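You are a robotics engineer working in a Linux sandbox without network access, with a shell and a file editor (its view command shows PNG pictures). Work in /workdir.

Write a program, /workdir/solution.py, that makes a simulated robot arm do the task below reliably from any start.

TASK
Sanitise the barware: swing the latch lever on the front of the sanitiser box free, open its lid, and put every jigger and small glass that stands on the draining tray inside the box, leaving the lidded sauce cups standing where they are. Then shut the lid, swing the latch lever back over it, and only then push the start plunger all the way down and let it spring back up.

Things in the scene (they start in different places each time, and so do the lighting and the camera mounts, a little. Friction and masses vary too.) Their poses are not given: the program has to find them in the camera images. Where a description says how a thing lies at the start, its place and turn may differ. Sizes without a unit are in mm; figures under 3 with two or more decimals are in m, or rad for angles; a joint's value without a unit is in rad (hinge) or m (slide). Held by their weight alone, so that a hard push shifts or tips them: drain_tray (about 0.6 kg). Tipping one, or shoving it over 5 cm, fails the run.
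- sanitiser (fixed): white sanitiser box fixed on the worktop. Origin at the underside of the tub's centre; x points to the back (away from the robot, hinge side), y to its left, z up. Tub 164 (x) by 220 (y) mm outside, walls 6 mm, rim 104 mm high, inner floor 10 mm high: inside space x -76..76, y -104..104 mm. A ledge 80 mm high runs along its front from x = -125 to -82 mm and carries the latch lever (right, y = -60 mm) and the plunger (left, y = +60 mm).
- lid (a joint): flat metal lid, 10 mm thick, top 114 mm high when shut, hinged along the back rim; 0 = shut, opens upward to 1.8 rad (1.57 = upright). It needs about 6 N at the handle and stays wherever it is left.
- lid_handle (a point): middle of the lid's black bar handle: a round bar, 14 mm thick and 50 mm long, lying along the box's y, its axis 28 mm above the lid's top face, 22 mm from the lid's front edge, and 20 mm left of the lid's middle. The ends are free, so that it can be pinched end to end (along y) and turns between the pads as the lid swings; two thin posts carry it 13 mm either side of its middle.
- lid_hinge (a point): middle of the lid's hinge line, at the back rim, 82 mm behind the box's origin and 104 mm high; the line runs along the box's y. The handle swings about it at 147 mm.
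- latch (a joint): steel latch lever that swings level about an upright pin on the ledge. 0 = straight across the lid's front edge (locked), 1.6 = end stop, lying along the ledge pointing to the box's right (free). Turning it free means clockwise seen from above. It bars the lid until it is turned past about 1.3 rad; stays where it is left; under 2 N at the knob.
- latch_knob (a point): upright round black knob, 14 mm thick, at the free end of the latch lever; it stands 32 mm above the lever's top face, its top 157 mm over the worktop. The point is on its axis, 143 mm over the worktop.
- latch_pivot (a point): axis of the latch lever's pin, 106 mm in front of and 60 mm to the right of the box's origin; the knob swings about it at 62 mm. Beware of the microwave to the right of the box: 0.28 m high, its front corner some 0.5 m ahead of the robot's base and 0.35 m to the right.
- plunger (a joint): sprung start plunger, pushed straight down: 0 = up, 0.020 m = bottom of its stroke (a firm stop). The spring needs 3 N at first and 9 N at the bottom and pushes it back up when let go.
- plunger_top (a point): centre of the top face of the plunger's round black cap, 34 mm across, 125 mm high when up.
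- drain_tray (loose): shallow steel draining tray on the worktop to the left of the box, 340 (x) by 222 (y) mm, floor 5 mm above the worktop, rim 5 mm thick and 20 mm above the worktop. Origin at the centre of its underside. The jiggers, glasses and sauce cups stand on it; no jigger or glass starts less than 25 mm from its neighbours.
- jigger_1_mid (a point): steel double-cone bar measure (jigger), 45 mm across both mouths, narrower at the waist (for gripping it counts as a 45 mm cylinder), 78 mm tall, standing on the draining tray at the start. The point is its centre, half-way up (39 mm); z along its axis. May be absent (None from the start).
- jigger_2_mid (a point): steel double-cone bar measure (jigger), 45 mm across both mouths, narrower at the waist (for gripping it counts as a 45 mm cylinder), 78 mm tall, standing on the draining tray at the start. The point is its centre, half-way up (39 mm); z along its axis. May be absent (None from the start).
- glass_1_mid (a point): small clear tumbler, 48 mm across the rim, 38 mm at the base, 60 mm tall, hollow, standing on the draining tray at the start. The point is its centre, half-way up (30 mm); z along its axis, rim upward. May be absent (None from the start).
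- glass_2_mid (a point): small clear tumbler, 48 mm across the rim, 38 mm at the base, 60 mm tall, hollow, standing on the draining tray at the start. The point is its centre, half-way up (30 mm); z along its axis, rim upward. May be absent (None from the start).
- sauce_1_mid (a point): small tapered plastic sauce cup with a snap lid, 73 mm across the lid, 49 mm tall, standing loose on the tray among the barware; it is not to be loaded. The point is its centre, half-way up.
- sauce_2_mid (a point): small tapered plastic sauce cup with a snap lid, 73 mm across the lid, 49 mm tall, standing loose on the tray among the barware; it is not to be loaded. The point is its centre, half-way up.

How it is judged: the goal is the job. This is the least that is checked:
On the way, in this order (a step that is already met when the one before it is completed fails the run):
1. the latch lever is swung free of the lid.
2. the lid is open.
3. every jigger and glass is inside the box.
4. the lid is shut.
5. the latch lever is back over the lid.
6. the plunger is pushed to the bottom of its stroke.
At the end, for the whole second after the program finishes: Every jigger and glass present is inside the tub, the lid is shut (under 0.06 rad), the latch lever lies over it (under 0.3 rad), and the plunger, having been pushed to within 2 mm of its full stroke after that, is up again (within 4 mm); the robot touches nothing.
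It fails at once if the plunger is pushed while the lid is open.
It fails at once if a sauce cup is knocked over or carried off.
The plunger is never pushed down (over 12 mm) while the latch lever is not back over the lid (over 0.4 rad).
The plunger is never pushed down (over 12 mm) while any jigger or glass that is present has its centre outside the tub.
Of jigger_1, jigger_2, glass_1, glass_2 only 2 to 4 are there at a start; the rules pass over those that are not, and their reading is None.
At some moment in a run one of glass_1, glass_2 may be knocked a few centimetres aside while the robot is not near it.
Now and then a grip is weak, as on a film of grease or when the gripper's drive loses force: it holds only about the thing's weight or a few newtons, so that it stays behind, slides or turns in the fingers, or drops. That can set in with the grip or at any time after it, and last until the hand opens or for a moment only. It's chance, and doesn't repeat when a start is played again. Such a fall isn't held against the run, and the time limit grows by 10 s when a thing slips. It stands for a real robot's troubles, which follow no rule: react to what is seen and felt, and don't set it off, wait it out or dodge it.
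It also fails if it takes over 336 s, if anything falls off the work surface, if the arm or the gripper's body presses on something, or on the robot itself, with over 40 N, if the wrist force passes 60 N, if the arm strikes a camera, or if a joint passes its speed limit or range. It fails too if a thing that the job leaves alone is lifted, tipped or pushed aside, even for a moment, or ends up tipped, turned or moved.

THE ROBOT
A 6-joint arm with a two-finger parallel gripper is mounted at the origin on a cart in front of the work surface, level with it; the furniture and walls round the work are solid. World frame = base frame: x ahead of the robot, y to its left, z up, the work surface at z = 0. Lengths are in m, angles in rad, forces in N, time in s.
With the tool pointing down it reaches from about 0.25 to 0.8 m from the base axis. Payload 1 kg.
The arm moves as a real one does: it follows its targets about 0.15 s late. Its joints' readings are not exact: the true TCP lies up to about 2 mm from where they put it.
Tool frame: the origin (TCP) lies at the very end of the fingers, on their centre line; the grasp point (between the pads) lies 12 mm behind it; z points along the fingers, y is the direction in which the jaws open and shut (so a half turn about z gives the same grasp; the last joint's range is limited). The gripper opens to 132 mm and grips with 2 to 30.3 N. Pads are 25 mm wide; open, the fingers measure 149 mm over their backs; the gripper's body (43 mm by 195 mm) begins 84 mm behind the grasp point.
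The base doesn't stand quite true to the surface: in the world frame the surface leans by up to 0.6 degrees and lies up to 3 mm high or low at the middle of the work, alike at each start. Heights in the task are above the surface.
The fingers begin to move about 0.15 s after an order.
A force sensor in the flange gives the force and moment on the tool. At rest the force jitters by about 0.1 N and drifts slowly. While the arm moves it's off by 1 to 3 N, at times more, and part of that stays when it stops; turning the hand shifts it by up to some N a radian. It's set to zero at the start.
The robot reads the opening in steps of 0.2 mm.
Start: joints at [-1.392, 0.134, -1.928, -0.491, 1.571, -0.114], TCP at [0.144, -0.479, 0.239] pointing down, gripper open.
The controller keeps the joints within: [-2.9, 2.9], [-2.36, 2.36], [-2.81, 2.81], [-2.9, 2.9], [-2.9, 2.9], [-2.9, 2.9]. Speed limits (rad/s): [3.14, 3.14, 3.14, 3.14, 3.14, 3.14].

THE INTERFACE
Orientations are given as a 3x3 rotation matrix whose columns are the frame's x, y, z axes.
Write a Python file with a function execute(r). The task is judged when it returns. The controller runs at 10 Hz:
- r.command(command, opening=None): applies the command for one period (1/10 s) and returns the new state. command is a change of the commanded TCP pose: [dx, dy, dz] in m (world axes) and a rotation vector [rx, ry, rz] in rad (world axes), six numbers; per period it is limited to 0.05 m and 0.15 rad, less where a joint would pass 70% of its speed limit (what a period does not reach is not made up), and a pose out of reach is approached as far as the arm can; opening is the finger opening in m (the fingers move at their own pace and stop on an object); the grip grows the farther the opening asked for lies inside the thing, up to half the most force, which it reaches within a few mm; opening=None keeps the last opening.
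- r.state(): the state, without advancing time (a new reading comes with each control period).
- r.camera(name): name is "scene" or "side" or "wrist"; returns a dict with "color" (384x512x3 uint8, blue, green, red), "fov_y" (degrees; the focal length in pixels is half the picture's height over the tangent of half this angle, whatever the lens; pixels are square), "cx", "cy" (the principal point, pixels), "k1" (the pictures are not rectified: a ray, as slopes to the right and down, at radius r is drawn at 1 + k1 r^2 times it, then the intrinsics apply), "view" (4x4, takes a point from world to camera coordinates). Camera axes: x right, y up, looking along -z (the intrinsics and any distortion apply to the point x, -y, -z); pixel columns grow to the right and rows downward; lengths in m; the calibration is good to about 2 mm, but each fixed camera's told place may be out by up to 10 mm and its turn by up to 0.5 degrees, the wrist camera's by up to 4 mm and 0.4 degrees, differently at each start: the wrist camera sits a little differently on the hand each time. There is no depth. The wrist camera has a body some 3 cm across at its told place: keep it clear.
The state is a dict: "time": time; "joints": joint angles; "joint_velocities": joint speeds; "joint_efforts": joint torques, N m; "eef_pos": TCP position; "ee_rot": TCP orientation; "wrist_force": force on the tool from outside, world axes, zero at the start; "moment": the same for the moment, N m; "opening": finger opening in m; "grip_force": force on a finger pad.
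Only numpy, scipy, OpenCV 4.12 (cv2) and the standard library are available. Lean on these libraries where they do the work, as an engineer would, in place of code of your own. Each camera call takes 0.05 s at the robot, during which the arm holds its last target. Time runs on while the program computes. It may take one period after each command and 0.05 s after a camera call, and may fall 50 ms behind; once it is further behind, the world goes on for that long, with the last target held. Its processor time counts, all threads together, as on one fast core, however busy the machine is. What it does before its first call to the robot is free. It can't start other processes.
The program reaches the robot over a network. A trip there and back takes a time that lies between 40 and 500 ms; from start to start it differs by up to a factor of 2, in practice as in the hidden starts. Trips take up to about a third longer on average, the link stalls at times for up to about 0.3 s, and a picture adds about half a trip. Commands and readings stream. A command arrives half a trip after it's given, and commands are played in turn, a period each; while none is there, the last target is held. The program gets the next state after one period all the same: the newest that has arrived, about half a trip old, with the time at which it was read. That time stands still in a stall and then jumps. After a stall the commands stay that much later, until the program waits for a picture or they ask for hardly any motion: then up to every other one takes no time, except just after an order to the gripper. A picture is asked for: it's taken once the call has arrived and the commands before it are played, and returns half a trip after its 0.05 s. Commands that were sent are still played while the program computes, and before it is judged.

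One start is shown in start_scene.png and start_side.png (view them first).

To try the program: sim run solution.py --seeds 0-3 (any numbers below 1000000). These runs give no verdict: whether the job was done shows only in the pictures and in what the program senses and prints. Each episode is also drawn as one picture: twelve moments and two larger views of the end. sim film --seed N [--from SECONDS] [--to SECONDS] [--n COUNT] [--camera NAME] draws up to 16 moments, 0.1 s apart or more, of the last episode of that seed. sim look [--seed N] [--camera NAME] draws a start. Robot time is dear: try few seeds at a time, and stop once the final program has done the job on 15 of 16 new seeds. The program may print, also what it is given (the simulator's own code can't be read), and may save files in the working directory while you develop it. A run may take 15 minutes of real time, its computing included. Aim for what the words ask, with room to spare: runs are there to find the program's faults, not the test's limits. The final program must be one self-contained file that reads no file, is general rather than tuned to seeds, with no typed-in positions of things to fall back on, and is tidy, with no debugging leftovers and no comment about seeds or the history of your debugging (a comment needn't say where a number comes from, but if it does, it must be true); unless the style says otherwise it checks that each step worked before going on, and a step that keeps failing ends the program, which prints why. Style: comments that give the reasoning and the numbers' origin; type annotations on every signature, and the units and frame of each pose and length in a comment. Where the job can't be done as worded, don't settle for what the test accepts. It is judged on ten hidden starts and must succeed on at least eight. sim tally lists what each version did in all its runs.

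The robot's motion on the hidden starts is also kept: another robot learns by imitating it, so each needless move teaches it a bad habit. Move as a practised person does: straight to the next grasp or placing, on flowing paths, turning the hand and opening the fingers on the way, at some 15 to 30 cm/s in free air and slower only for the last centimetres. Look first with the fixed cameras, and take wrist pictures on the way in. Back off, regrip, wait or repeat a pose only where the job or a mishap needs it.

View /workdir/start_scene.png

View /workdir/start_side.png

```bash
cd /workdir; ls -la; sim --help; sim run --help; sim look --help; sim film --help; nproc; python3 -V
```

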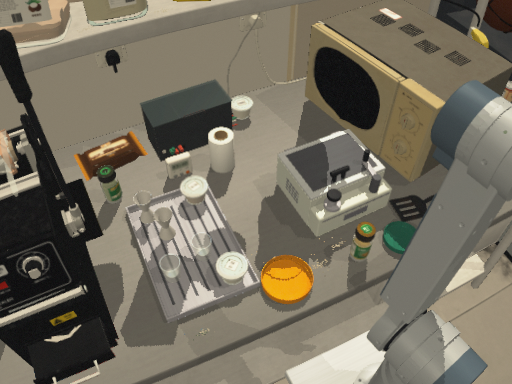

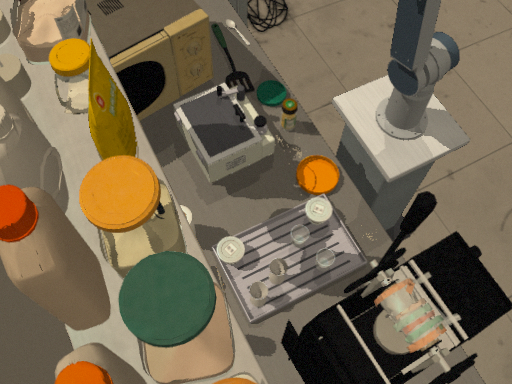

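```text
total 644
drwxr-xr-x  3 agent agent   4096 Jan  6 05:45 .
drwxr-xr-x 23 root  root    4096 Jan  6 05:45 ..
drwxr-xr-x  2 agent agent   4096 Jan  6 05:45 pics
-rw-r--r--  1 agent agent 295248 Jan  1  1970 start_scene.png
-rw-r--r--  1 agent agent 344769 Jan  1  1970 start_side.png
usage: sim [-h] {run,look,film,tally} ...

positional arguments:
  {run,look,film,tally}

options:
  -h, --help            show this help message and exit
usage: sim run [-h] [--seeds SEEDS] [--film] program

positional arguments:
  program

options:
  -h, --help     show this help message and exit
  --seeds SEEDS
  --film
usage: sim look [-h] [--seed SEED] [--camera CAMERA]

options:
  -h, --help       show this help message and exit
  --seed SEED
  --camera CAMERA
usage: sim film [-h] [--seed SEED] [--from START] [--to STOP] [--n N]
                [--camera CAMERA]

options:
  -h, --help       show this help message and exit
  --seed SEED
  --from START
  --to STOP
  --n N
  --camera CAMERA
4
Python 3.13.15
```

```bash
cd /workdir; for s in 1 2 3 4; do sim look --seed $s; done; sim look --seed 1 --camera wrist; ls pics; sim tally; python3 -c "import cv2,scipy,numpy;print(cv2.__version__,scipy.__version__,numpy.__version__)"; pip list 2>/dev/null
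```

```text
picture: /workdir/pics/look_1.png
picture: /workdir/pics/look_2.png
picture: /workdir/pics/look_3.png
picture: /workdir/pics/look_4.png
picture: /workdir/pics/look_5.png
look_1.png
look_2.png
look_3.png
look_4.png
look_5.png
no runs yet
4.12.0 1.16.1 2.3.5
```

```bash
cd /workdir; python3 -c "
import cv2,numpy as np
I=[cv2.imread(f'pics/look_{i}.png') for i in range(1,6)]
print([i.shape for i in I])
cv2.imwrite('m.png',np.vstack([np.hstack(I[:2]),np.hstack(I[2:4])]))"
```

View /workdir/m.png

View /workdir/pics/look_5.png

```text
[(384, 512, 3), (384, 512, 3), (384, 512, 3), (384, 512, 3), (384, 512, 3)]
```

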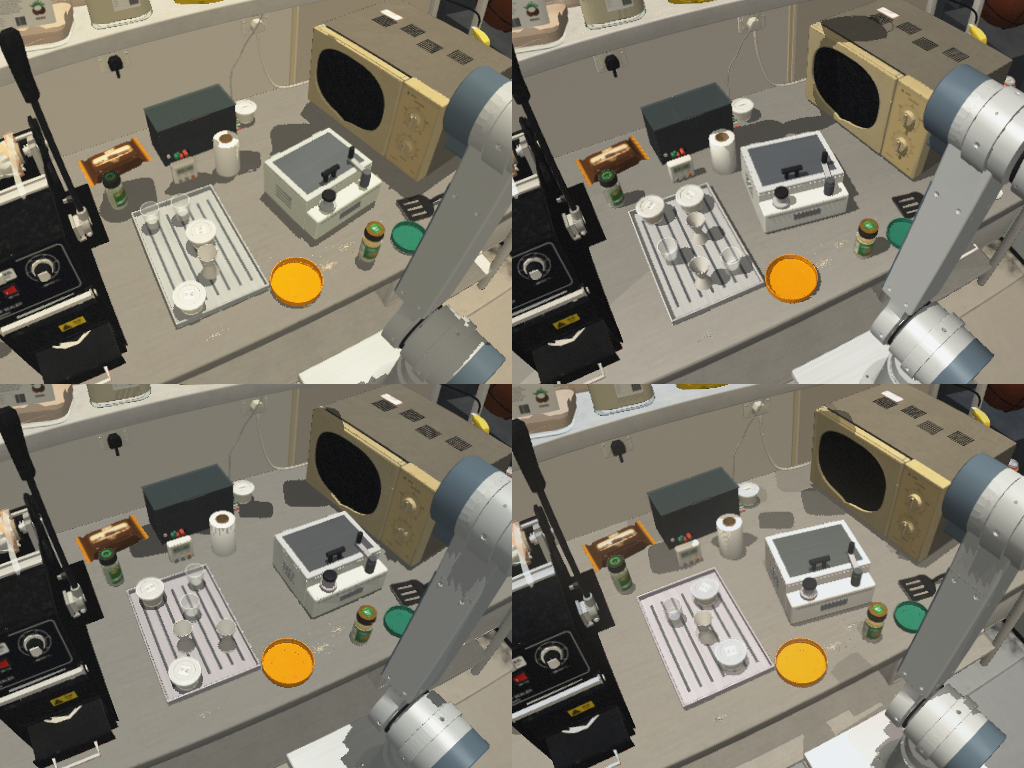

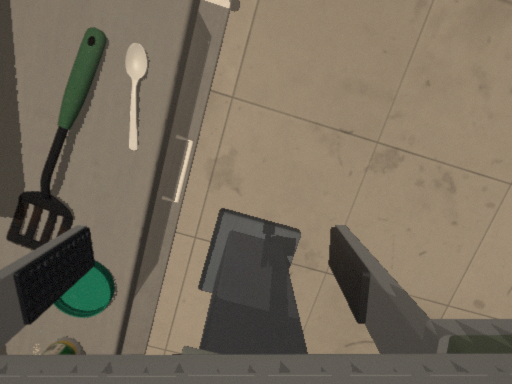

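```bash
cd /workdir; mkdir -p data; cat > grab.py <<'E'
import pickle,os,time,numpy as np
def execute(r):
    d={n:r.camera(n) for n in("scene","side","wrist")}
    d['state']=r.state()
    k=0
    import hashlib
    h=hashlib.md5(d['scene']['view'].tobytes() if hasattr(d['scene']['view'],'tobytes') else str(d['scene']['view']).encode()).hexdigest()[:6]
    pickle.dump(d,open(f'data/g_{h}.pkl','wb'))
    print('HASH',h)
    np.set_printoptions(precision=4,suppress=True)
    for n in("scene","side","wrist"):
        print(n,{k:v for k,v in d[n].items() if k not in('color','view')}); print(np.linalg.inv(d[n]['view'])[:3])
    print(d['state'])
E
time sim run grab.py --seeds 0-1; ls data
```

```text
seed 0: ran (2.23 s)
  peaks (forces smoothed over 0.04 s; joint_speed as a share of its limit): {'wrist_N': 0.01, 'joint_speed': 0.0}
  printed:
    HASH d57f99
    scene {'fov_y': 45.18078860224454, 'cx': 260.7103589461403, 'cy': 185.98806238862295, 'k1': -0.18516720188265903}
    [[-0.4911  0.6408 -0.59   -0.1272]
     [-0.8706 -0.3831  0.3086  0.342 ]
     [-0.0283  0.6652  0.7461  0.9092]]
    side {'fov_y': 40.60056071613656, 'cx': 251.24323420022404, 'cy': 182.8204246481937, 'k1': -0.1226508701583032}
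    [[-0.89   -0.4011  0.2168  0.8078]
     [ 0.4559 -0.7791  0.4303  0.5802]
     [-0.0037  0.4819  0.8762  1.2601]]
    wrist {'fov_y': 65.58655924910153, 'cx': 255.60046974813946, 'cy': 193.46542079021128, 'k1': -0.0010885446496287302}
    [[-0.9573  0.2799  0.0724  0.1439]
     [-0.2891 -0.9267 -0.24   -0.5506]
     [-0.0001 -0.2507  0.9681  0.3935]]
    {'time': 0.8417, 'joints': array([-1.3918,  0.1345, -1.9293, -0.4906,  1.5708, -0.1138]), 'joint_velocities': array([ 0.0004, -0.0001, -0.    , -0.0006, -0.0009, -0.0001]), 'joint_efforts': array([ -0.0998, -12.3361,   9.5554,  -1.9417,  -0.0031,   0.007 ]), 'eef_pos': array([ 0.1442, -0.4781,  0.2376]), 'ee_rot': array([[ 0.2886, -0.9574, -0.0004],
           [-0.9574, -0.2886,  0.0024],
           [-0.0024, -0.0003, -1.    ]]), 'wrist_force': array([ 0.0678, -0.0303, -0.1403]), 'moment': array([-0.0019,  0.0024, -0.0116]), 'grip_force': 0.0, 'opening': 0.13176}
seed 1: ran (2.05 s)
  peaks (forces smoothed over 0.04 s; joint_speed as a share of its limit): {'wrist_N': 0.01, 'joint_speed': 0.0}
  printed:
    HASH 00115e
    scene {'fov_y': 45.18078860224454, 'cx': 260.7103589461403, 'cy': 185.98806238862295, 'k1': -0.18516720188265903}
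    [[-0.4459  0.6572 -0.6077 -0.1093]
     [-0.895  -0.3376  0.2917  0.3615]
     [-0.0134  0.6739  0.7387  0.9082]]
    side {'fov_y': 40.60056071613656, 'cx': 251.24323420022404, 'cy': 182.8204246481937, 'k1': -0.1226508701583032}
    [[-0.8819 -0.4153  0.223   0.8253]
     [ 0.4714 -0.7709  0.4283  0.5847]
     [-0.006   0.4829  0.8757  1.2839]]
    wrist {'fov_y': 65.58655924910153, 'cx': 255.60046974813946, 'cy': 193.46542079021128, 'k1': -0.0010885446496287302}
    [[-0.9573  0.2799  0.0724  0.1439]
     [-0.2891 -0.9267 -0.24   -0.5506]
     [-0.0001 -0.2507  0.9681  0.3935]]
    {'time': 0.6833, 'joints': array([-1.3918,  0.1345, -1.9293, -0.4906,  1.5708, -0.1138]), 'joint_velocities': array([-0.0001, -0.0003, -0.0007,  0.0003, -0.0002, -0.    ]), 'joint_efforts': array([ -0.1055, -12.3254,   9.5681,  -1.9291,  -0.0099,   0.0043]), 'eef_pos': array([ 0.1442, -0.4781,  0.2376]), 'ee_rot': array([[ 0.2886, -0.9574, -0.0004],
           [-0.9574, -0.2886,  0.0023],
           [-0.0024, -0.0003, -1.    ]]), 'wrist_force': array([ 0.2451,  0.2449, -0.0925]), 'moment': array([-0.0101,  0.0058, -0.0165]), 'grip_force': 0.0, 'opening': 0.13176}
2 run
g_00115e.pkl
g_d57f99.pkl

real	0m8.638s
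user	0m0.037s
sys	0m0.008s
```

```bash
cd /workdir; sed -i '/np.set_print/,$d' grab.py; mv data/g_d57f99.pkl data/s0.pkl; mv data/g_00115e.pkl data/s1.pkl; sim run grab.py --seeds 2-19 | awk '/^seed/{s=$2;sub(":","",s)} /HASH/{print "mv data/g_"$2".pkl data/s"s".pkl"}' | sh; ls data
cat > lib.py <<'E'
import pickle,numpy as np,cv2
def load(s): return pickle.load(open(f'data/s{s}.pkl','rb'))
def proj(c,P):
    V=np.array(c['view']);q=P@V[:3,:3].T+V[:3,3]
    x=q[...,0]/-q[...,2];y=-q[...,1]/-q[...,2];f=192/np.tan(np.radians(c['fov_y'])/2)
    s=1+c['k1']*(x*x+y*y)
    return np.stack([c['cx']+f*x*s,c['cy']+f*y*s],-1)
def ortho(c,z,x0,x1,y0,y1,res):
    X,Y=np.meshgrid(np.arange(x1,x0,-res),np.arange(y1,y0,-res),indexing='ij')
    uv=proj(c,np.stack([X,Y,X*0+z],-1)).astype('f4')
    return cv2.remap(c['color'],uv[...,0],uv[...,1],cv2.INTER_CUBIC)
E
python3 -c "
from lib import *
d=load(0)
o=[ortho(d[n],0,0.1,1.0,-0.5,0.6,0.0014) for n in('scene','side')]
for im in o:
  for x in np.arange(.2,1,.1): cv2.line(im,(0,int((1-x)/.0014)),(15,int((1-x)/.0014)),(0,0,255));cv2.putText(im,'%.1f'%x,(16,int((1-x)/.0014)),0,.4,(0,255,255))
  for y in np.arange(-.4,.6,.1): cv2.line(im,(int((.6-y)/.0014),0),(int((.6-y)/.0014),15),(0,0,255));cv2.putText(im,'%.1f'%y,(int((.6-y)/.0014),26),0,.4,(0,255,255))
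cv2.imwrite('m.png',np.hstack(o))
rows=[]
for a in range(0,20,5):
  rows.append(np.hstack([cv2.resize(load(s)['scene']['color'][110:340,110:400],None,fx=1.35,fy=1.35,interpolation=cv2.INTER_CUBIC) for s in range(a,a+5)]))
cv2.imwrite('m2.png',np.vstack(rows))
rows=[]
for a in range(0,20,5):
  rows.append(np.hstack([cv2.resize(load(s)['side']['color'][60:340,150:400],None,fx=1.4,fy=1.4,interpolation=cv2.INTER_CUBIC) for s in range(a,a+5)]))
cv2.imwrite('m3.png',np.vstack(rows))
"
```

View /workdir/m.png

View /workdir/m2.png

View /workdir/m3.png

```text
s0.pkl
s1.pkl
s10.pkl
s11.pkl
s12.pkl
s13.pkl
s14.pkl
s15.pkl
s16.pkl
s17.pkl
s18.pkl
s19.pkl
s2.pkl
s3.pkl
s4.pkl
s5.pkl
s6.pkl
s7.pkl
s8.pkl
s9.pkl
```

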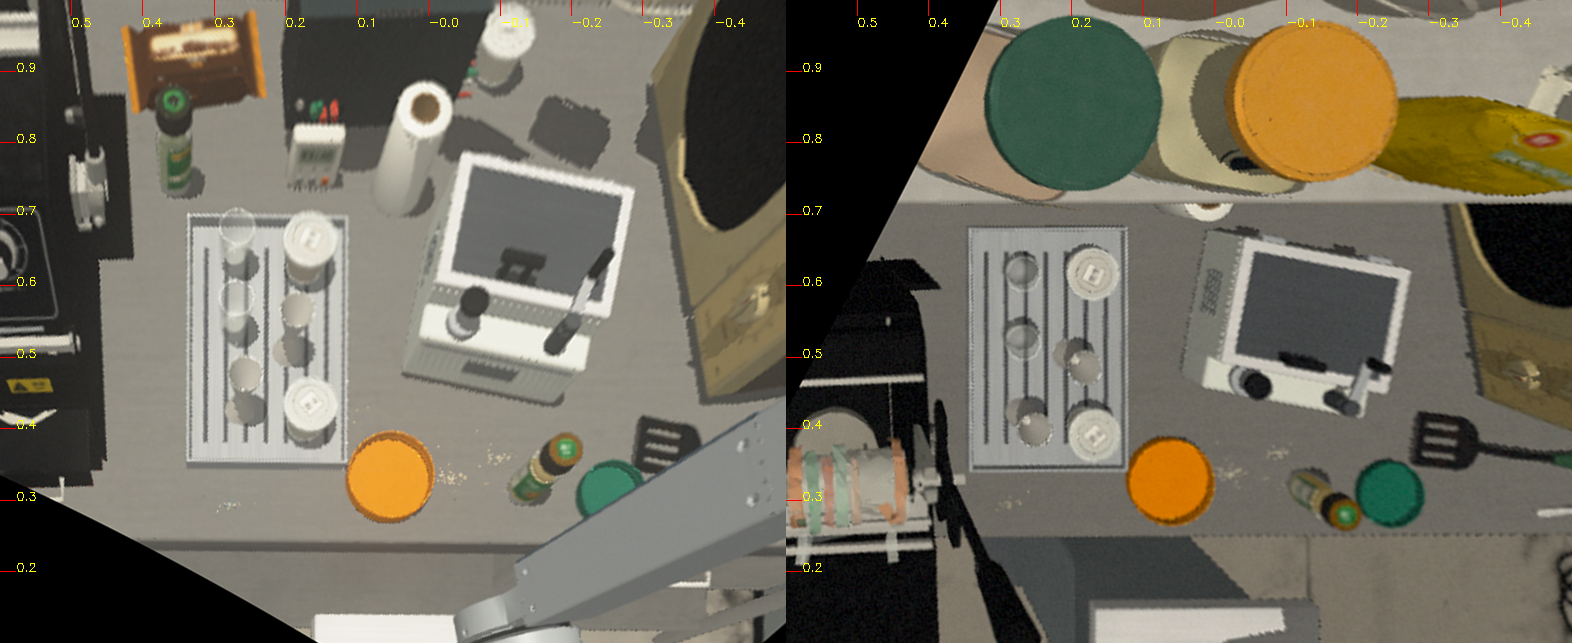

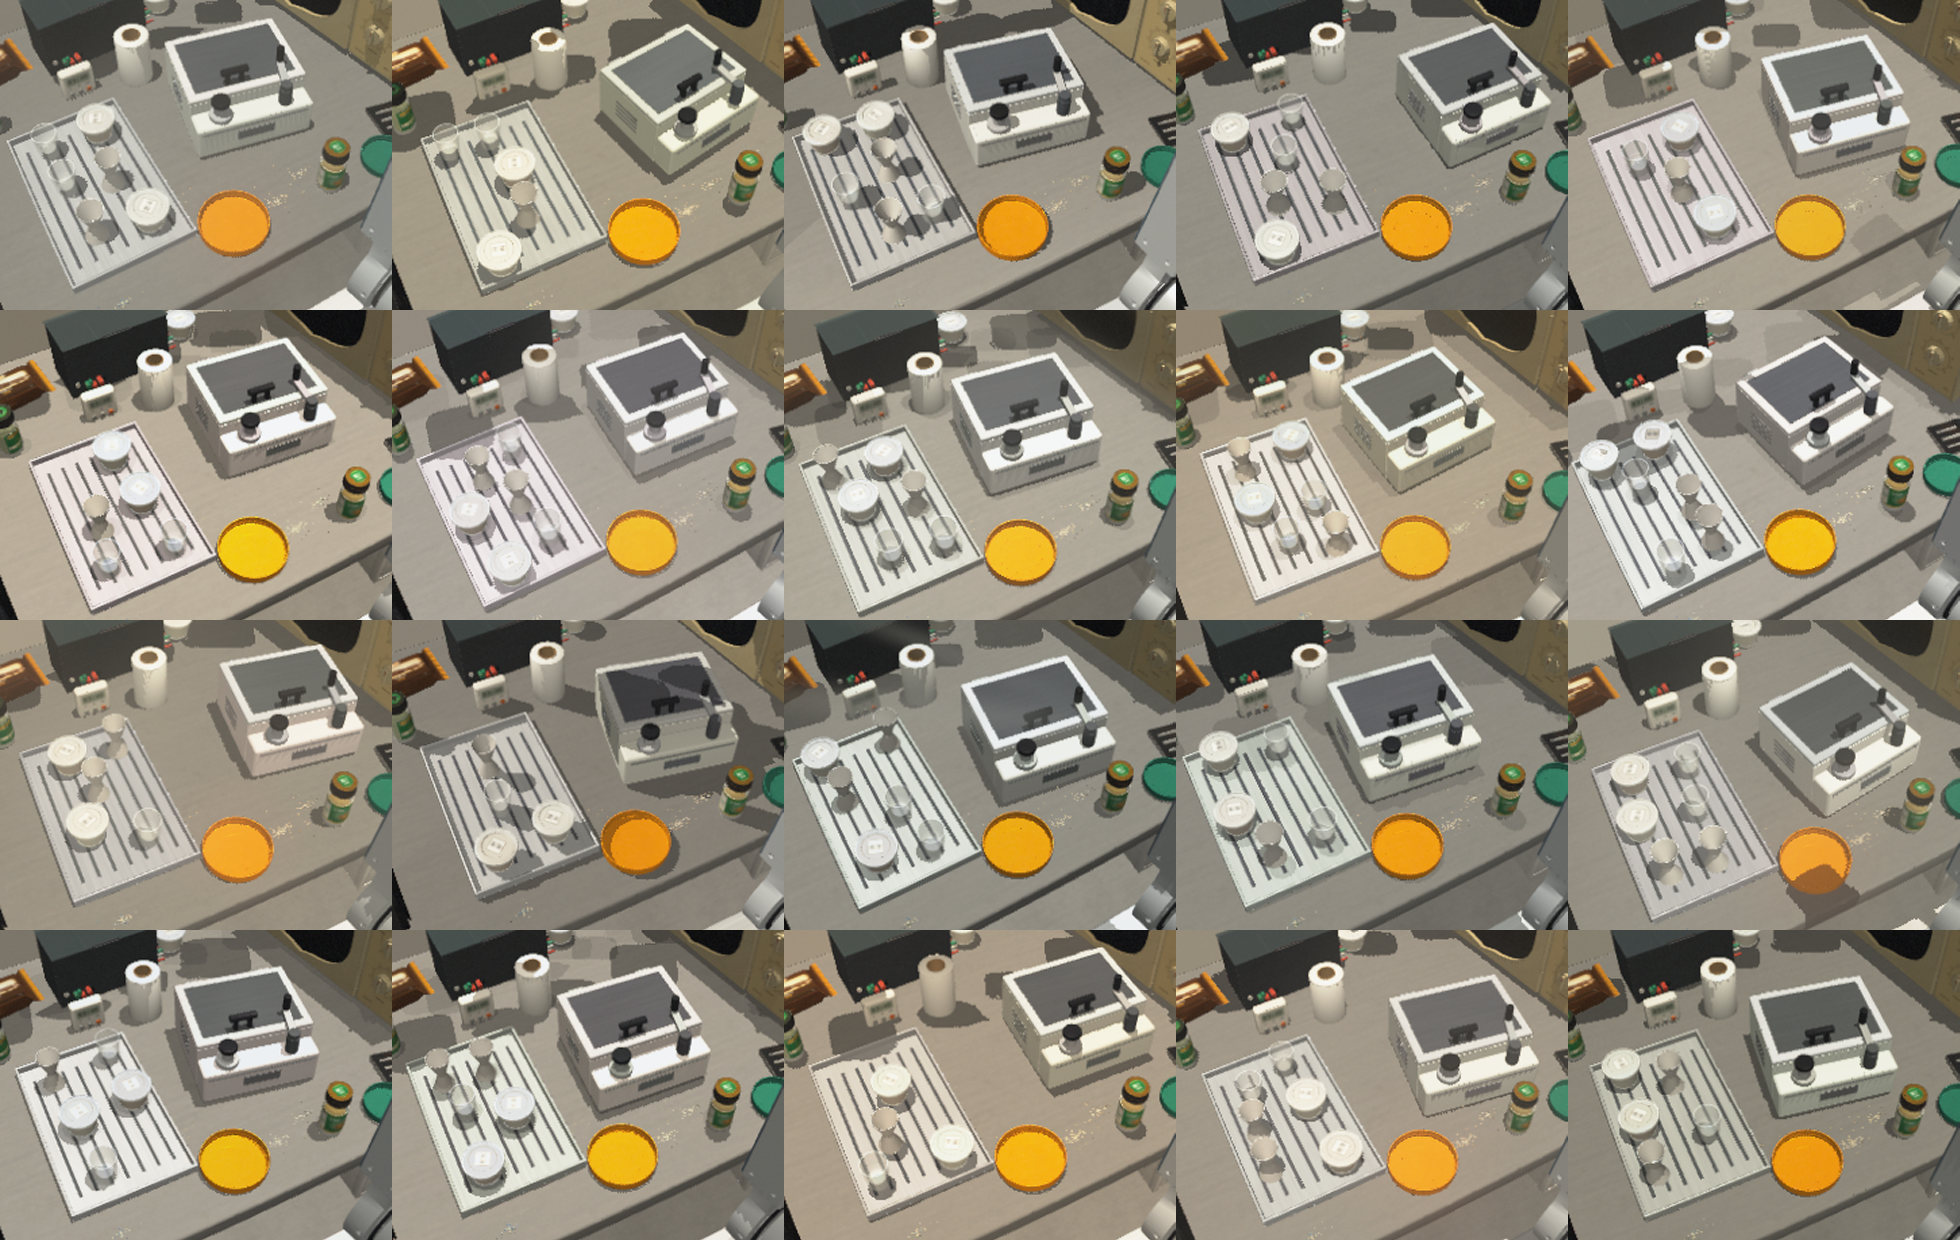

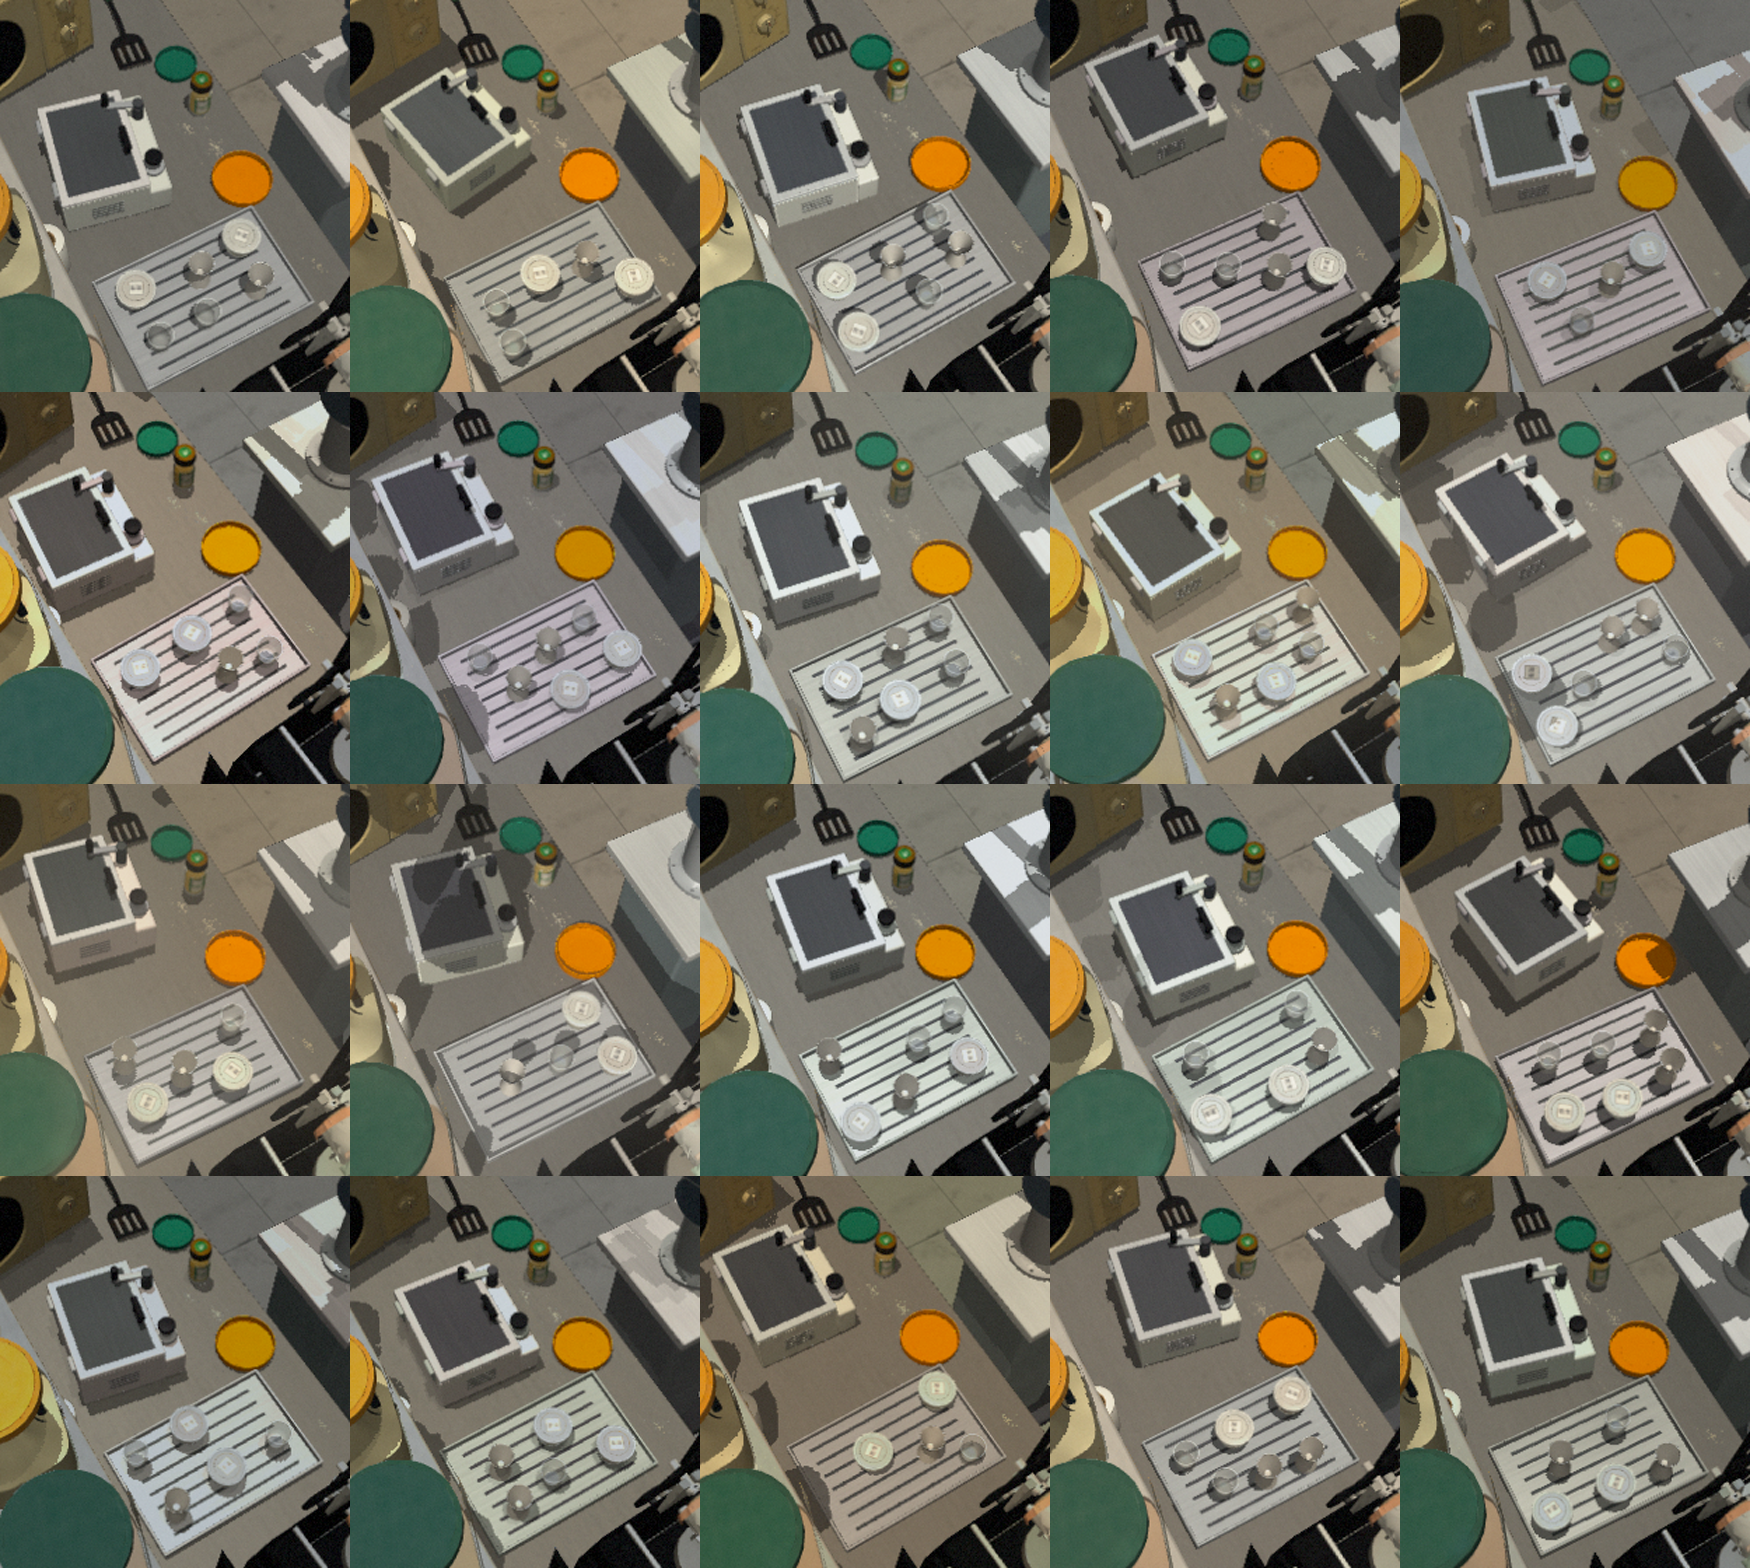

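```bash
cd /workdir; cat >> lib.py <<'E'
def ray(c,u,v):
    f=192/np.tan(np.radians(c['fov_y'])/2);d=np.array([(u-c['cx'])/f,(v-c['cy'])/f]);p=d.copy()
    for _ in range(20): p=d/(1+c['k1']*p@p) if 0 else d/(1+c['k1']*(p@p))
    T=np.linalg.inv(c['view']);return T[:3,3],T[:3,:3]@np.array([p[0],-p[1],-1])
def onz(c,u,v,z):
    o,d=ray(c,u,v);return o+d*(z-o[2])/d[2]
np.set_printoptions(precision=4,suppress=True,linewidth=160)
def sheet(ims,n,name='m.png'):
    ims=list(ims)
    while len(ims)%n: ims.append(ims[0]*0)
    cv2.imwrite(name,np.vstack([np.hstack(ims[i:i+n]) for i in range(0,len(ims),n)]))
E
python3 -c "
from lib import *
d=load(1)
sheet([cv2.resize(d[n]['color'],None,fx=2,fy=2,interpolation=cv2.INTER_CUBIC) for n in('scene','side')],2)
sheet([load(s)['wrist']['color'][190:] for s in range(18)],3,'m2.png')
s=d['state'];T=np.eye(4);T[:3,:3]=s['ee_rot'];T[:3,3]=s['eef_pos'];print(np.linalg.inv(d['wrist']['view']@T))
P=np.array([[a*.0125,b*.0659,z] for a in(1,-1) for b in(1,-1) for z in (0,-.024)])
print(np.c_[P,proj(d['wrist'],P@T[:3,:3].T+T[:3,3])])
"
```

View /workdir/m.png

View /workdir/m2.png

```text
[[ 0.0005  0.9687  0.2484  0.069 ]
 [ 1.     -0.0005 -0.0003  0.0212]
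 [-0.0002  0.2484 -0.9687 -0.1561]
 [ 0.      0.      0.      1.    ]]
[[  0.0125   0.0659   0.     336.11   222.1989]
 [  0.0125   0.0659  -0.024  349.2938 239.4099]
 [  0.0125  -0.0659   0.      98.4563 222.0854]
 [  0.0125  -0.0659  -0.024   72.7536 239.2759]
 [ -0.0125   0.0659   0.     333.1678 263.2395]
 [ -0.0125   0.0659  -0.024  345.3352 286.1615]
 [ -0.0125  -0.0659   0.     104.1299 263.1306]
 [ -0.0125  -0.0659  -0.024   80.3976 286.0323]]
```

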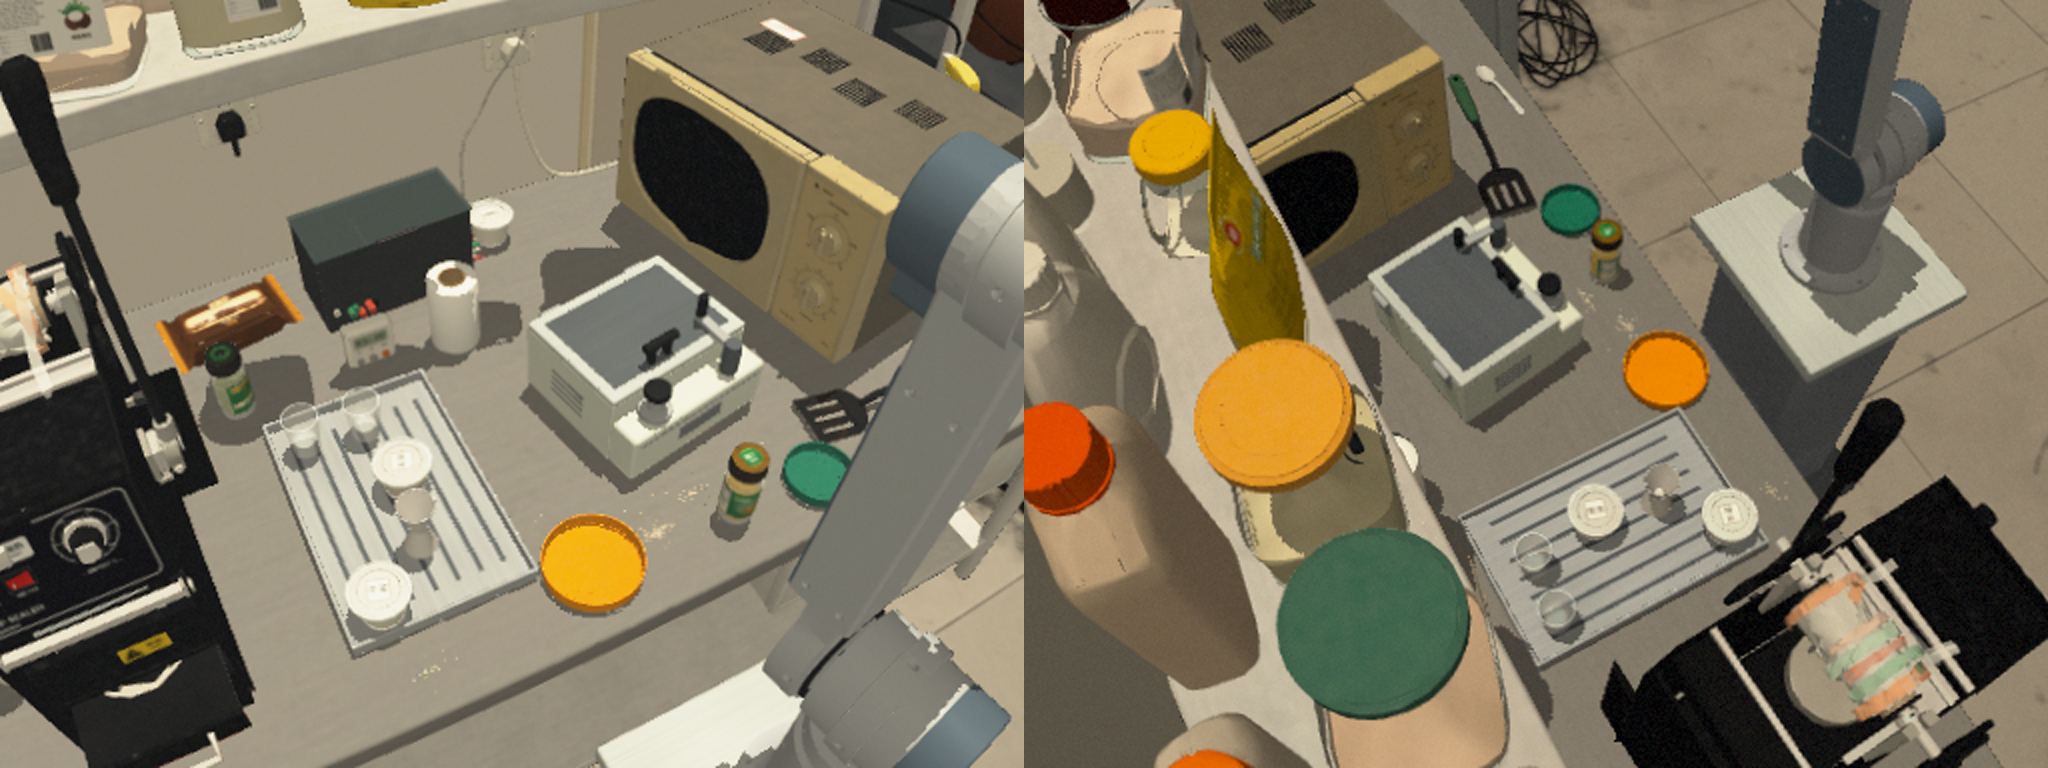

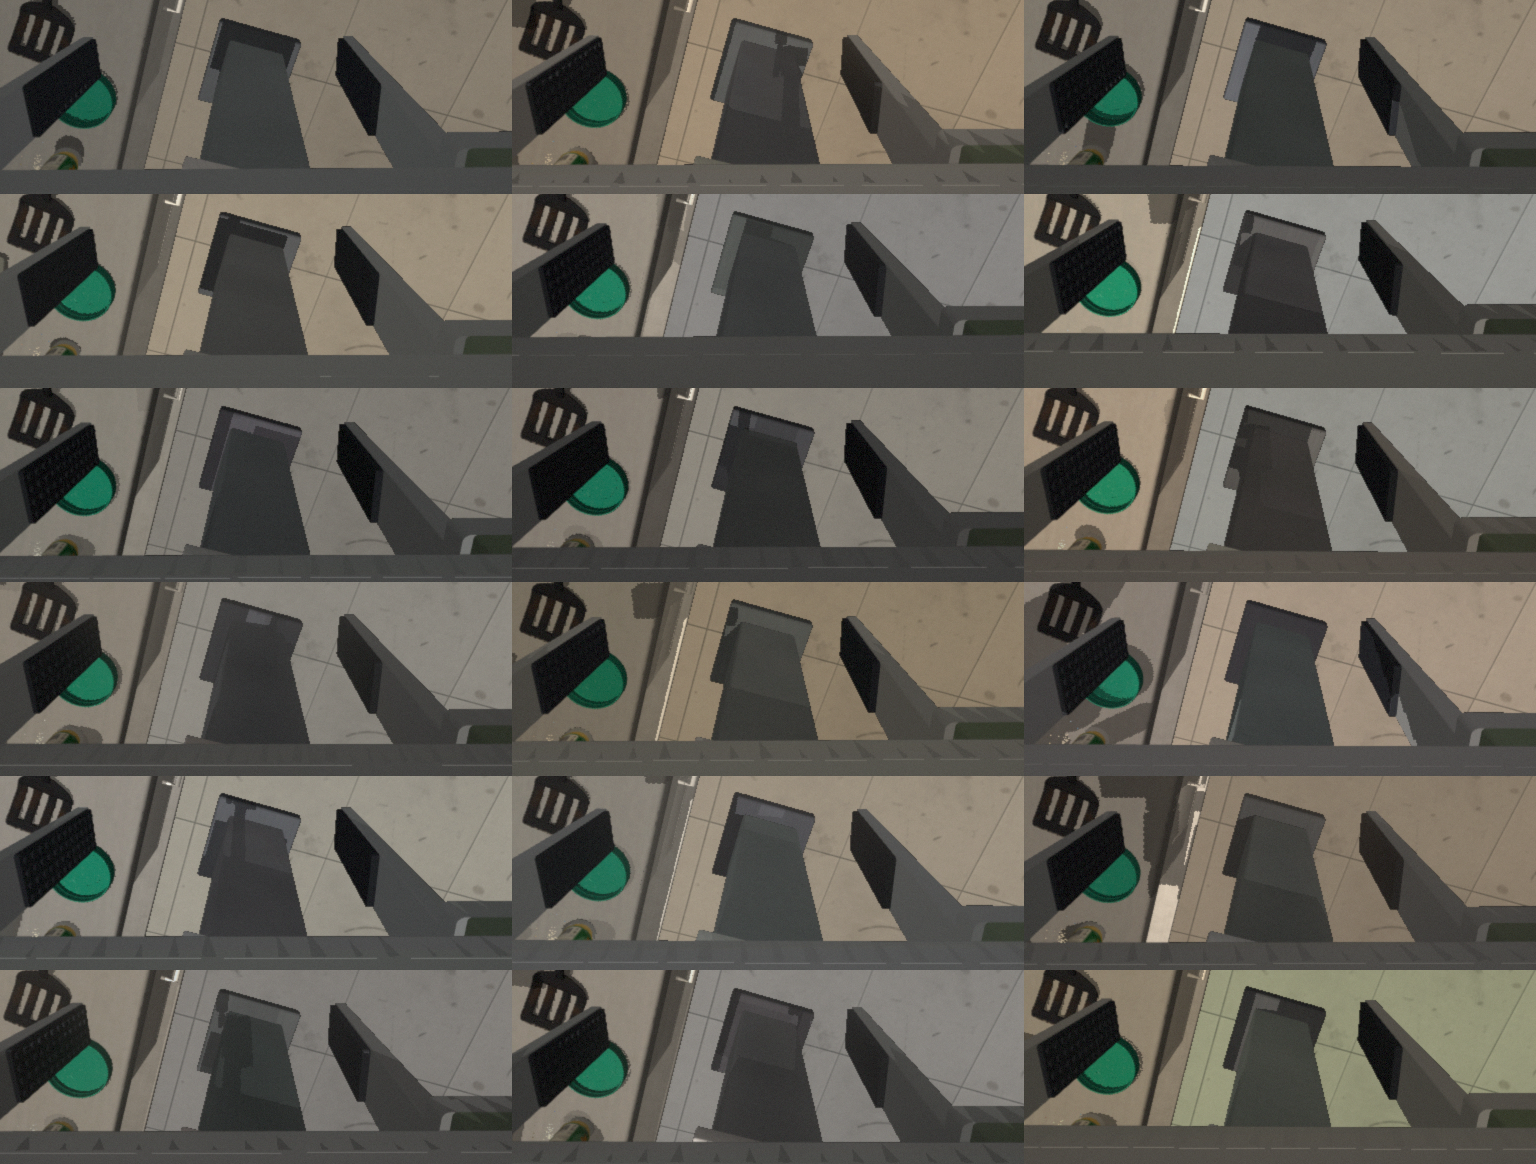

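```bash
cd /workdir; python3 -c "
from lib import *
d=load(1);a,b=d['scene'],d['side']
for z in(.4,.45,.5,.55,.6): print('shelf',z,onz(a,150,37,z),onz(b,(1440-1024)/2,262,z))
print('mw',onz(a,417,181,0.01),onz(a,445,107,.28),onz(a,315,28,.28),onz(b,(1441-1024)/2,26,.28))
def tri(p,q):
  o1,d1=ray(a,*p);o2,d2=ray(b,*q);t=np.linalg.lstsq(np.c_[d1,-d2],o2-o1,rcond=None)[0];return o1+d1*t[0],o2+d2*t[1]
print('lever',tri((10,32),((1888-1024)/2,206)))
print('jar',tri((374,229),((1607-1024)/2,116)))
print('roll',onz(a,227,166,0),[onz(a,226,139,z) for z in(.1,.12)])
w=d['wrist']['color']
ims=[cv2.resize(cv2.convertScaleAbs(w[215:365,x:x+150],alpha=1.7),None,fx=5,fy=5,interpolation=cv2.INTER_NEAREST) for x in(0,310)]
d=load(7)
ims+=[ortho(d[n],.114,.37,.745,-.27,.105,.0005)[:750,:750] for n in('scene','side')]
sheet(ims,2)
"
```

View /workdir/m.png

```text
shelf 0.4 [0.8238 0.1799 0.4   ] [0.7456 0.259  0.4   ]
shelf 0.45 [0.732  0.1978 0.45  ] [0.7501 0.2774 0.45  ]
shelf 0.5 [0.6402 0.2157 0.5   ] [0.7546 0.2958 0.5   ]
shelf 0.55 [0.5484 0.2335 0.55  ] [0.7591 0.3142 0.55  ]
shelf 0.6 [0.4566 0.2514 0.6   ] [0.7636 0.3327 0.6   ]
mw [ 0.4528 -0.3774  0.01  ] [ 0.4335 -0.3661  0.28  ] [ 0.8698 -0.2851  0.28  ] [ 0.4437 -0.3862  0.28  ]
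lever (array([0.4669, 0.4232, 0.6586]), array([0.4663, 0.427 , 0.658 ]))
jar (array([ 0.3255, -0.121 ,  0.1024]), array([ 0.3255, -0.1265,  0.1057]))
roll [0.7481 0.0528 0.    ] [array([0.7468, 0.049 , 0.1   ]), array([0.7256, 0.0567, 0.12  ])]
```

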